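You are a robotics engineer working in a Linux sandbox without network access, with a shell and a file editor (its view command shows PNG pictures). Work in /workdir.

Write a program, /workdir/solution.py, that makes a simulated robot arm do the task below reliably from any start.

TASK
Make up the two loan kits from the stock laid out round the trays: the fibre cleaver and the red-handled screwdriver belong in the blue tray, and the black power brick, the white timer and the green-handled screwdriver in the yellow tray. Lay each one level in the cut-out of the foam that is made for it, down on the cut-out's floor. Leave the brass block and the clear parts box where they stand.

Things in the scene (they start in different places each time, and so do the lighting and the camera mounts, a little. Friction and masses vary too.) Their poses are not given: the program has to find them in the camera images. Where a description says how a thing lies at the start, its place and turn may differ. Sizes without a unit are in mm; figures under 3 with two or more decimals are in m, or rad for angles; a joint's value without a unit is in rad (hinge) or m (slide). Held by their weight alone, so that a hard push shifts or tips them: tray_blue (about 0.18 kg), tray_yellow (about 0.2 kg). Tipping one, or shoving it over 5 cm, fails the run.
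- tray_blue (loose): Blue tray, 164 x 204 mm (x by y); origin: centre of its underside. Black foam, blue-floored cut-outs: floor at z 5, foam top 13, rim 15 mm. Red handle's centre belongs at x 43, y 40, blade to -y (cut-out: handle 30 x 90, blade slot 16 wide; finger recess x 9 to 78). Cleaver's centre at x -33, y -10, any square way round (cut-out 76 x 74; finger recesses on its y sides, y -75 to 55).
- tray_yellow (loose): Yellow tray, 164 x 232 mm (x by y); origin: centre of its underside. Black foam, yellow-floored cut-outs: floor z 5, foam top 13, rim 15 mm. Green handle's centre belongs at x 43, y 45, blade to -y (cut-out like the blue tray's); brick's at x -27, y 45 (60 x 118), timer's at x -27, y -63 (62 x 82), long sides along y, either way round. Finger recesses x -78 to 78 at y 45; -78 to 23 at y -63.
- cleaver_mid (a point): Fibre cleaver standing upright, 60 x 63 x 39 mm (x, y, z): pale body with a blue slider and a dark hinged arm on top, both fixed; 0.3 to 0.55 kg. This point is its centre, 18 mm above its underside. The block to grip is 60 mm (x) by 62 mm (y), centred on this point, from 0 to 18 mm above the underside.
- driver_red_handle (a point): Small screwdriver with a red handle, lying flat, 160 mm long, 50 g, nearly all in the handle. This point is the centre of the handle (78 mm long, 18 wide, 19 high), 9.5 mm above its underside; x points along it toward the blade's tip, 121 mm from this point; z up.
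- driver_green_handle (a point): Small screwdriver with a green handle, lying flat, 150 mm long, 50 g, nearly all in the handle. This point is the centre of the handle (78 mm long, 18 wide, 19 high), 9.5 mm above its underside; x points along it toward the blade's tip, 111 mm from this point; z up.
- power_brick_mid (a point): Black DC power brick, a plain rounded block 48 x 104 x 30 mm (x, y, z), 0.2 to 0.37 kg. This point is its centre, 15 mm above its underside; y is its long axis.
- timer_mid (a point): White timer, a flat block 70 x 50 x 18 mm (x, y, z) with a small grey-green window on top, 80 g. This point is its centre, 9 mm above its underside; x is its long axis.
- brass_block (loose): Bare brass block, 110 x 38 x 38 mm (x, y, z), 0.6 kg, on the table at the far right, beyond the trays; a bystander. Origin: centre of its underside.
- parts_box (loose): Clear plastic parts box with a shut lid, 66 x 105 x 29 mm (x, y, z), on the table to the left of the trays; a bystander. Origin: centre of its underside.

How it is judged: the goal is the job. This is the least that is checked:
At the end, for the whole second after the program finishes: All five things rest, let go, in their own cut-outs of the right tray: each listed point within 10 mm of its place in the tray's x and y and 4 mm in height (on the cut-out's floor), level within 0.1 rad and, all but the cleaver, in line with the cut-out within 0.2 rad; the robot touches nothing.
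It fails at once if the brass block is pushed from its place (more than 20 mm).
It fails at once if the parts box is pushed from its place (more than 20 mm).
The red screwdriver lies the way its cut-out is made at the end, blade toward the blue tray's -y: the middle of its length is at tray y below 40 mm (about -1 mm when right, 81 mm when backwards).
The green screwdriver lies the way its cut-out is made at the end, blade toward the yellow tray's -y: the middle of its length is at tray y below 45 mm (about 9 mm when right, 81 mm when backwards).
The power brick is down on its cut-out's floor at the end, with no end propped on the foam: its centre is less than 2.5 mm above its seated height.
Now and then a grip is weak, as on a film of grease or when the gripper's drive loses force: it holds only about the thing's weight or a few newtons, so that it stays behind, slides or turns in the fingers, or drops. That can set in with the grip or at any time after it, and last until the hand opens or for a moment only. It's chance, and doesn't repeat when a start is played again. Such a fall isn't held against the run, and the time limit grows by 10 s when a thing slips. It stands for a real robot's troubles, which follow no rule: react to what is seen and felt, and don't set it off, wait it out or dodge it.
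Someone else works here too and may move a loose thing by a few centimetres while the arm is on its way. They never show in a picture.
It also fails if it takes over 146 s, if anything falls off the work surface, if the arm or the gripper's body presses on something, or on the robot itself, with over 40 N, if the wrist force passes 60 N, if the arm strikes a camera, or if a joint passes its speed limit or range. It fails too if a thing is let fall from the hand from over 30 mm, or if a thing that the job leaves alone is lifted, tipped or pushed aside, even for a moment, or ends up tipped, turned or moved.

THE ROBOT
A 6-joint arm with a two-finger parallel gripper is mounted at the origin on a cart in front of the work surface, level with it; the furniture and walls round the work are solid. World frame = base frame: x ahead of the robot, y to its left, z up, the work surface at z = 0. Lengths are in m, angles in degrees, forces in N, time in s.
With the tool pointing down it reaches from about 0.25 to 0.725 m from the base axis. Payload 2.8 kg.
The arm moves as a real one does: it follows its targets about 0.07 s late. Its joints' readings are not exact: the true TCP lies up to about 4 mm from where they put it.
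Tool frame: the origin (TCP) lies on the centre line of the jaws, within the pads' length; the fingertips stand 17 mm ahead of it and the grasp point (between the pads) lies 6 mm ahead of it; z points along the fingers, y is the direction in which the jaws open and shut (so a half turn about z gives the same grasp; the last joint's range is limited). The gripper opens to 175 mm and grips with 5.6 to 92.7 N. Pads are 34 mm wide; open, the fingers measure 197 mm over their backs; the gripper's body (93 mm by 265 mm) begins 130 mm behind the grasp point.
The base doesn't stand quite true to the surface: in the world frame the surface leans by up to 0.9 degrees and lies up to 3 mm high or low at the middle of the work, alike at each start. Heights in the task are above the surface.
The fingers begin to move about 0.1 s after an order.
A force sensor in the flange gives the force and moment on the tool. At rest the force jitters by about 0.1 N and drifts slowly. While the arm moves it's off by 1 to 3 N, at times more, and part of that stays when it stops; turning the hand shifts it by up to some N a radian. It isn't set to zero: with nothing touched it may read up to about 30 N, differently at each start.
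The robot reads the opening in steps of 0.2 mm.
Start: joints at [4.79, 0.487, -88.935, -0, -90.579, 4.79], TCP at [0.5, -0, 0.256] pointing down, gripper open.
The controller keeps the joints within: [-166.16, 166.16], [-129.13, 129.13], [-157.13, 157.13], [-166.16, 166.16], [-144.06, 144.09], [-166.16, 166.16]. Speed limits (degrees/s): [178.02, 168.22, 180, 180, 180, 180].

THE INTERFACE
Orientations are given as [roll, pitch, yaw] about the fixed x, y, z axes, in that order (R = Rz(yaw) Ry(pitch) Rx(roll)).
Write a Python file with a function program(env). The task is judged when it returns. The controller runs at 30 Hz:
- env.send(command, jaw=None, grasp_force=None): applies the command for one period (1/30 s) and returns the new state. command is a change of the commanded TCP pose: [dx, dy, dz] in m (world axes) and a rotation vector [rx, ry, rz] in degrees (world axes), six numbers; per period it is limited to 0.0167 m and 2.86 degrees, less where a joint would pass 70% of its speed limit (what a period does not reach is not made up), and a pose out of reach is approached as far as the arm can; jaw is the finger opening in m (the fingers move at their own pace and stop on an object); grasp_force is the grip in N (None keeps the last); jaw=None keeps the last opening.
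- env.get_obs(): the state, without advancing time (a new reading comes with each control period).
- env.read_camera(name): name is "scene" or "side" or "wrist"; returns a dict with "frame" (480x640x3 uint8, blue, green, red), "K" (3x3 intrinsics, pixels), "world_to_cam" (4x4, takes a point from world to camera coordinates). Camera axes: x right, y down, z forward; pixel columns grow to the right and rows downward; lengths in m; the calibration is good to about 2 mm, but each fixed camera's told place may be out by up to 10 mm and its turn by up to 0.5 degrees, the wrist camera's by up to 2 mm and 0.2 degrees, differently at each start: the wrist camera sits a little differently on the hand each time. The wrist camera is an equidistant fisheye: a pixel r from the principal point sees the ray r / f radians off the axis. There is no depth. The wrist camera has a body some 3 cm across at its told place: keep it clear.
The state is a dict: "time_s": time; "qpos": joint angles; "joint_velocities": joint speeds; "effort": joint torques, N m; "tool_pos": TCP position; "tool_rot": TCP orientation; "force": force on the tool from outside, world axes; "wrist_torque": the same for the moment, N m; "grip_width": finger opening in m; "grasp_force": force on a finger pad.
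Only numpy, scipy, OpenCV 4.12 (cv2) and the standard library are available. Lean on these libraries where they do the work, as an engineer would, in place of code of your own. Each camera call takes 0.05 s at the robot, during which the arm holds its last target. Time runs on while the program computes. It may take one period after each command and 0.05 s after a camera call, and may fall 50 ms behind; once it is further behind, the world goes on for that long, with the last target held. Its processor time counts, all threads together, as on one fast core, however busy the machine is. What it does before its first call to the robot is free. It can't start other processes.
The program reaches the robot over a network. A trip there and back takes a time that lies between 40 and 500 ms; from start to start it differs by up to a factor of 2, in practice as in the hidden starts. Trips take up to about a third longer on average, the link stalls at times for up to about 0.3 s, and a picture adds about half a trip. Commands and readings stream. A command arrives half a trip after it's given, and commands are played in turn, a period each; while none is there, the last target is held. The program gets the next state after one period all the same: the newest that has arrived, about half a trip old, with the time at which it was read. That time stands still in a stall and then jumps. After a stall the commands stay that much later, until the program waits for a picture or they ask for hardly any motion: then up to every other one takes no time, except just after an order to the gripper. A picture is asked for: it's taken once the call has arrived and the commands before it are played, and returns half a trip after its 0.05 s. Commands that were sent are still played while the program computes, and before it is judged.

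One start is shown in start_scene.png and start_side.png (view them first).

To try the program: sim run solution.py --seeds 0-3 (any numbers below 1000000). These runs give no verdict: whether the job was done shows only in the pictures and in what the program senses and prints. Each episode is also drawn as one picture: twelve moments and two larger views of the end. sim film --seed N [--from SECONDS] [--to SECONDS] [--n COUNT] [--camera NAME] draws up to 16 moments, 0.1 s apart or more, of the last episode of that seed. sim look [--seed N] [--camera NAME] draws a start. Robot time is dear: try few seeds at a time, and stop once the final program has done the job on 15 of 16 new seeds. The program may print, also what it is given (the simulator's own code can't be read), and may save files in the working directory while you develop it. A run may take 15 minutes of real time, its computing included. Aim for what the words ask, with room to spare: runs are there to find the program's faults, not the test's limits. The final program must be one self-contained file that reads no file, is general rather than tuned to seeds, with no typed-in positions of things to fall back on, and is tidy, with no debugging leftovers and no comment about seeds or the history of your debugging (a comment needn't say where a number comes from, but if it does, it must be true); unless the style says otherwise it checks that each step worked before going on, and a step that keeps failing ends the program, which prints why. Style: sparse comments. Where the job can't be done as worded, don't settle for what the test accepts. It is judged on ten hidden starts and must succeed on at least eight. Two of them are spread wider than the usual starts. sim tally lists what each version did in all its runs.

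View /workdir/start_scene.png

View /workdir/start_side.png

```bash
cd /workdir; ls -la; sim --help; sim run --help; sim look --help; sim film --help; nproc; python -V
```

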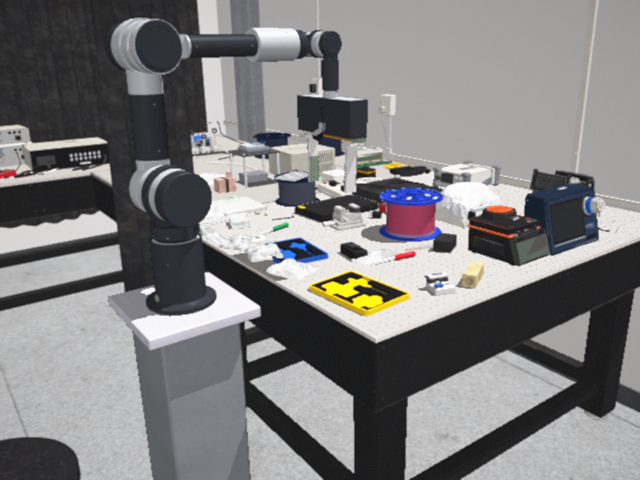

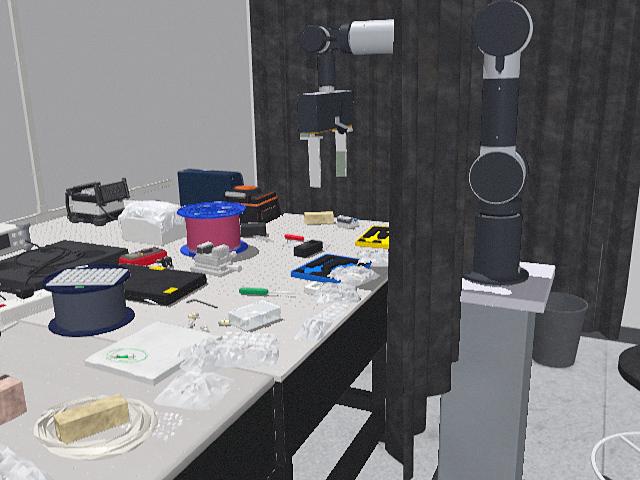

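```text
total 984
drwxr-xr-x  3 agent agent   4096 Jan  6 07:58 .
drwxr-xr-x 23 root  root    4096 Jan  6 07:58 ..
drwxr-xr-x  2 agent agent   4096 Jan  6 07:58 pics
-rw-r--r--  1 agent agent 435609 Jan  1  1970 start_scene.png
-rw-r--r--  1 agent agent 554223 Jan  1  1970 start_side.png
usage: sim [-h] {run,look,film,tally} ...

positional arguments:
  {run,look,film,tally}

options:
  -h, --help            show this help message and exit
usage: sim run [-h] [--seeds SEEDS] [--film] program

positional arguments:
  program

options:
  -h, --help     show this help message and exit
  --seeds SEEDS
  --film
usage: sim look [-h] [--seed SEED] [--camera CAMERA]

options:
  -h, --help       show this help message and exit
  --seed SEED
  --camera CAMERA
usage: sim film [-h] [--seed SEED] [--from START] [--to STOP] [--n N]
                [--camera CAMERA]

options:
  -h, --help       show this help message and exit
  --seed SEED
  --from START
  --to STOP
  --n N
  --camera CAMERA
4
Python 3.13.15
```

```bash
cd /workdir; for s in 0 1 2 3; do for c in wrist scene side; do sim look --seed $s --camera $c; done; done; ls pics; python -c "import cv2,scipy,numpy;print(cv2.__version__,scipy.__version__,numpy.__version__)"; pip list 2>/dev/null
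```

```text
picture: /workdir/pics/look_1.png
picture: /workdir/pics/look_2.png
picture: /workdir/pics/look_3.png
picture: /workdir/pics/look_4.png
picture: /workdir/pics/look_5.png
picture: /workdir/pics/look_6.png
picture: /workdir/pics/look_7.png
picture: /workdir/pics/look_8.png
picture: /workdir/pics/look_9.png
picture: /workdir/pics/look_10.png
picture: /workdir/pics/look_11.png
picture: /workdir/pics/look_12.png
look_1.png
look_10.png
look_11.png
look_12.png
look_2.png
look_3.png
look_4.png
look_5.png
look_6.png
look_7.png
look_8.png
look_9.png
4.12.0 1.16.1 2.3.5
```

```bash
cd /workdir; python -c "
import cv2,numpy as np
im=[cv2.imread(f'pics/look_{i}.png') for i in range(1,13)]
print([i.shape for i in im])
cv2.imwrite('m.png',np.vstack([np.hstack(im[i*3:i*3+3]) for i in range(4)]))"
```

View /workdir/m.png

```text
[(480, 640, 3), (480, 640, 3), (480, 640, 3), (480, 640, 3), (480, 640, 3), (480, 640, 3), (480, 640, 3), (480, 640, 3), (480, 640, 3), (480, 640, 3), (480, 640, 3), (480, 640, 3)]
```

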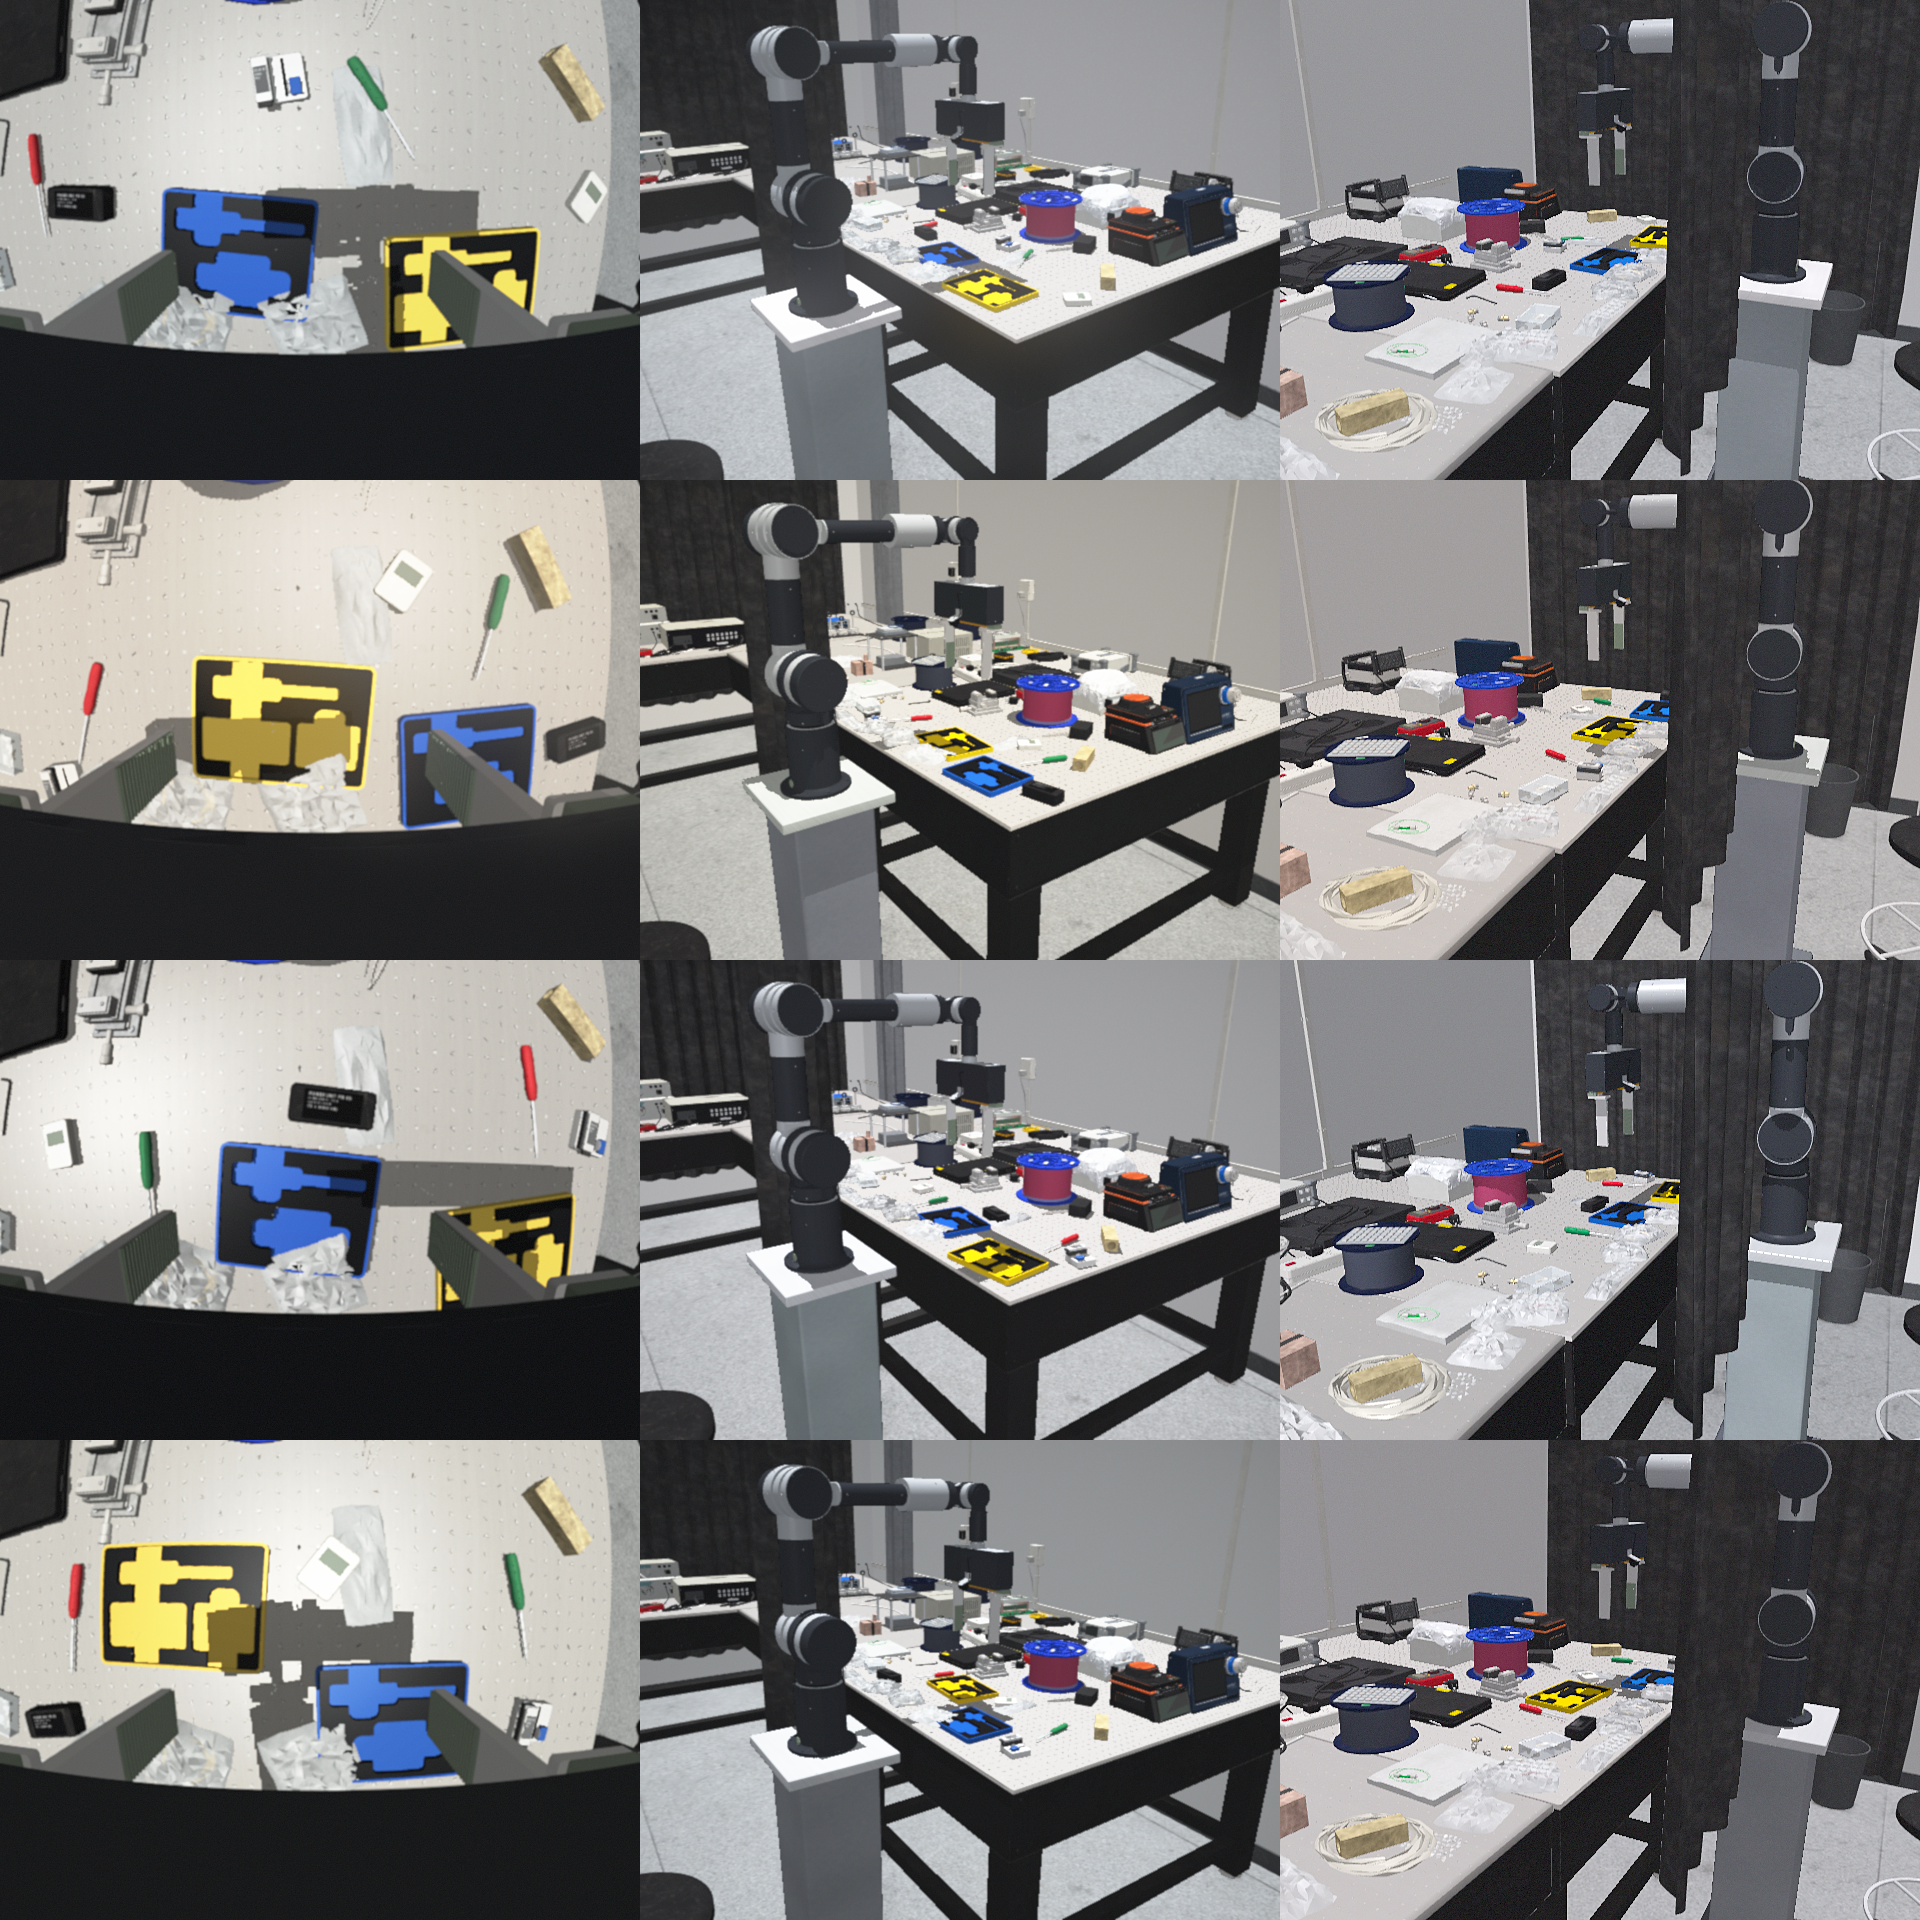

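```bash
cd /workdir; mkdir -p d; cat > ex1.py <<'E'
import numpy as np, cv2, pickle, time, os
from scipy.spatial.transform import Rotation as Ro
def program(env):
    np.set_printoptions(precision=4,suppress=True)
    s=env.get_obs(); print(s)
    tag=str(int(time.time()*10)%100000)
    rec=[]
    def snap(n):
        t0=env.get_obs()['time_s']
        c=env.read_camera(n); s=env.get_obs(); rec.append((n,c,s))
        print(n,t0,s['time_s'],s['tool_pos'],s['tool_rot'],s['qpos'],s['force'],s['grip_width'])
        return c
    for n in ('scene','side','wrist'):
        c=snap(n); print(c.keys(),c['K'],np.linalg.inv(c['world_to_cam']))
    p=np.array(s['tool_pos']); yaw=0
    def go(q,y,jaw=None):
        nonlocal p,yaw
        q=np.array(q); n=int(max(np.linalg.norm(q-p)/0.008,abs(y-yaw)/1.6,8))
        u=np.linspace(0,1,n+1); u=u*u*(3-2*u)
        for d in np.diff(u): env.send(list((q-p)*d)+[0,0,(y-yaw)*d],jaw=jaw)
        p=q;yaw=y
        for i in range(8): env.send([0]*6)
    for q,y in [((.40,0,.3),0),((.36,.2,.25),0),((.36,.2,.12),0),((.36,0,.12),0),((.36,-.2,.12),0),((.36,-.35,.12),0),((.36,-.3,.25),0),((.36,-.3,.25),-60)]:
        go(q,y); c=snap('wrist'); print(np.linalg.inv(c['world_to_cam'])[:3,3])
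    go(p,-60,0.03)
    for i in range(40):
        s=env.send([0]*6); print(round(s['time_s'],3),s['grip_width'],end='; ')
    snap('wrist')
    pickle.dump(rec,open(f'd/ex1_{tag}.pkl','wb'))
E
sim run ex1.py --seeds 0; ls d
```

```text
seed 0: ran (12.61 s)
  peaks (forces smoothed over 0.04 s; joint_speed as a share of its limit): {'wrist_N': 4.7, 'joint_speed': 0.4}
  printed:
    {'time_s': 0.0, 'qpos': array([  4.7897,   0.511 , -88.9795,   0.0068, -90.5786,   4.7888]), 'joint_velocities': array([ 0.0183, -0.0103, -0.0015, -0.0166, -0.0652, -0.0025]), 'effort': array([ -0.1594, -33.7326,  25.6221,  -1.619 ,  -0.0465,   0.0122]), 'tool_pos': array([0.4997, 0.    , 0.2549]), 'tool_rot': array([-179.999 ,    0.0695,    0.001 ]), 'force': array([  9.1608,  17.6494, -29.5655]), 'wrist_torque': array([ 0.3314, -0.2367, -0.0376]), 'grasp_force': 0.0, 'grip_width': 0.174899}
    scene 0.0 0.1 [0.4997 0.     0.2549] [-179.999     0.0706   -0.0007] [  4.7896   0.5107 -88.9801   0.0069 -90.5794   4.7904] [  9.135   17.4452 -29.4707] 0.174899
    dict_keys(['frame', 'K', 'world_to_cam']) [[585.1059   0.     324.4514]
     [  0.     585.1059 243.4935]
     [  0.       0.       1.    ]] [[ 0.8061 -0.2087  0.5537 -0.5319]
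     [-0.5906 -0.2268  0.7744 -1.415 ]
     [-0.036  -0.9513 -0.3061  0.6344]
     [ 0.      0.      0.      1.    ]]
    side 0.1 0.2083 [0.4997 0.     0.2549] [-179.9996    0.0698    0.0002] [  4.7901   0.5107 -88.9807   0.0062 -90.5781   4.7899] [  9.1486  17.6634 -29.4536] 0.174899
    dict_keys(['frame', 'K', 'world_to_cam']) [[612.5667   0.     312.5103]
     [  0.     612.5667 240.9731]
     [  0.       0.       1.    ]] [[-0.9033 -0.1061  0.4156 -0.254 ]
     [-0.4285  0.2665 -0.8633  1.6798]
     [-0.0191 -0.958  -0.2862  0.5709]
     [ 0.      0.      0.      1.    ]]
    wrist 0.2083 0.325 [0.4997 0.     0.2549] [-179.9992    0.0703    0.0008] [  4.79     0.5113 -88.9804   0.0067 -90.5782   4.7892] [  9.0993  17.8719 -29.4783] 0.174899
    dict_keys(['frame', 'K', 'world_to_cam']) [[377.7499   0.     318.5569]
     [  0.     377.7499 237.9964]
     [  0.       0.       1.    ]] [[-0.0001 -0.9771 -0.2129  0.5766]
     [-1.      0.0002 -0.0005 -0.0135]
     [ 0.0006  0.2129 -0.9771  0.4792]
     [ 0.      0.      0.      1.    ]]
    wrist 1.025 1.15 [ 0.401  -0.0003  0.2999] [-179.9971    0.0384   -0.0487] [  5.9241 -15.2392 -98.0769   0.0069 -97.2002   5.9737] [  9.4223  17.732  -29.9825] 0.174899
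    [ 0.4774 -0.0141  0.5252]
    wrist 2.2833 2.3917 [0.3595 0.1998 0.2494] [179.8801   0.1823   0.0388] [  34.889   -13.9245 -102.8562    0.0058  -91.2864   34.8502] [  8.8424  17.5231 -30.5793] 0.174899
    [0.4365 0.1872 0.4734]
    wrist 3.2 3.3167 [0.3604 0.2    0.121 ] [-179.9706   -0.0308   -0.0124] [  34.8389  -11.5154 -115.8312    0.0067  -75.6421   34.8496] [  9.4148  17.4396 -29.8935] 0.174899
    [0.4369 0.1864 0.3454]
    wrist 4.4167 4.5417 [ 0.361  -0.      0.1208] [-179.9834   -0.0844   -0.0303] [   6.6337  -20.9679 -123.3794    0.0069  -77.5027    6.6625] [  9.077   17.8848 -29.6927] 0.174899
    [ 0.4374 -0.0142  0.3456]
    wrist 5.6417 5.7583 [ 0.3593 -0.1995  0.12  ] [-179.9527    0.1265    0.0205] [ -23.2031  -11.4706 -115.9104   -0.0067  -75.6951  -23.222 ] [  9.2526  17.5368 -29.7413] 0.174899
    [ 0.4361 -0.2132  0.3438]
    wrist 6.625 6.7417 [ 0.3614 -0.3508  0.1217] [179.8686  -0.1498   0.0134] [ -39.3923    3.6166 -101.3827   -0.0066  -74.8014  -39.4038] [  8.9291  18.3307 -29.6186] 0.174899
    [ 0.4374 -0.364   0.346 ]
    wrist 7.575 7.6917 [ 0.3607 -0.2994  0.2507] [179.969   -0.0343   0.1155] [-34.573   -4.6865 -94.5318  -0.006  -90.1089 -34.6884] [  9.612   18.2767 -29.8702] 0.174899
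    [ 0.4371 -0.3125  0.4758]
    wrist 9.1917 9.3083 [ 0.3601 -0.2998  0.2502] [179.9803   0.0275 -59.9881] [-34.6594  -4.6249 -94.5291  -0.0061 -90.129   25.3287] [ 13.7605  12.7657 -29.6663] 0.174899
    [ 0.3869 -0.3729  0.4746]
    9.875 0.078403; 9.908 0.069927; 9.942 0.061614; 9.975 0.053138000000000005; 10.008 0.044662; 10.042 0.03749; 10.075 0.033741; 10.108 0.031785; 10.142 0.03097; 10.175 0.030481; 10.208 0.030155; 10.233 0.030155; 10.275 0.029992; 10.308 0.029992; 10.333 0.029992; 10.375 0.029992; 10.408 0.029992; 10.442 0.029992; 10.475 0.029992; 10.508 0.029992; 10.542 0.029992; 10.567 0.029992; 10.608 0.029992; 10.642 0.029992; 10.675 0.029992; 10.708 0.029992; 10.742 0.029992; 10.775 0.029992; 10.808 0.029992; 10.842 0.029992; 10.875 0.029992; 10.908 0.029992; 10.942 0.029992; 10.975 0.029992; 11.008 0.029992; 11.042 0.029992; 11.075 0.029992; 11.108 0.029992; 11.142 0.029992; 11.175 0.029992; wrist 11.175 11.2917 [ 0.3602 -0.3     0.2505] [179.9835   0.0196 -60.0029] [-34.6739  -4.6043 -94.4749  -0.0065 -90.1541  25.329 ] [ 13.7753  13.0568 -29.912 ] 0.029992
seed 0 drawn, picture: /workdir/pics/film_1_0.png
1 run
ex1_24451.pkl
```

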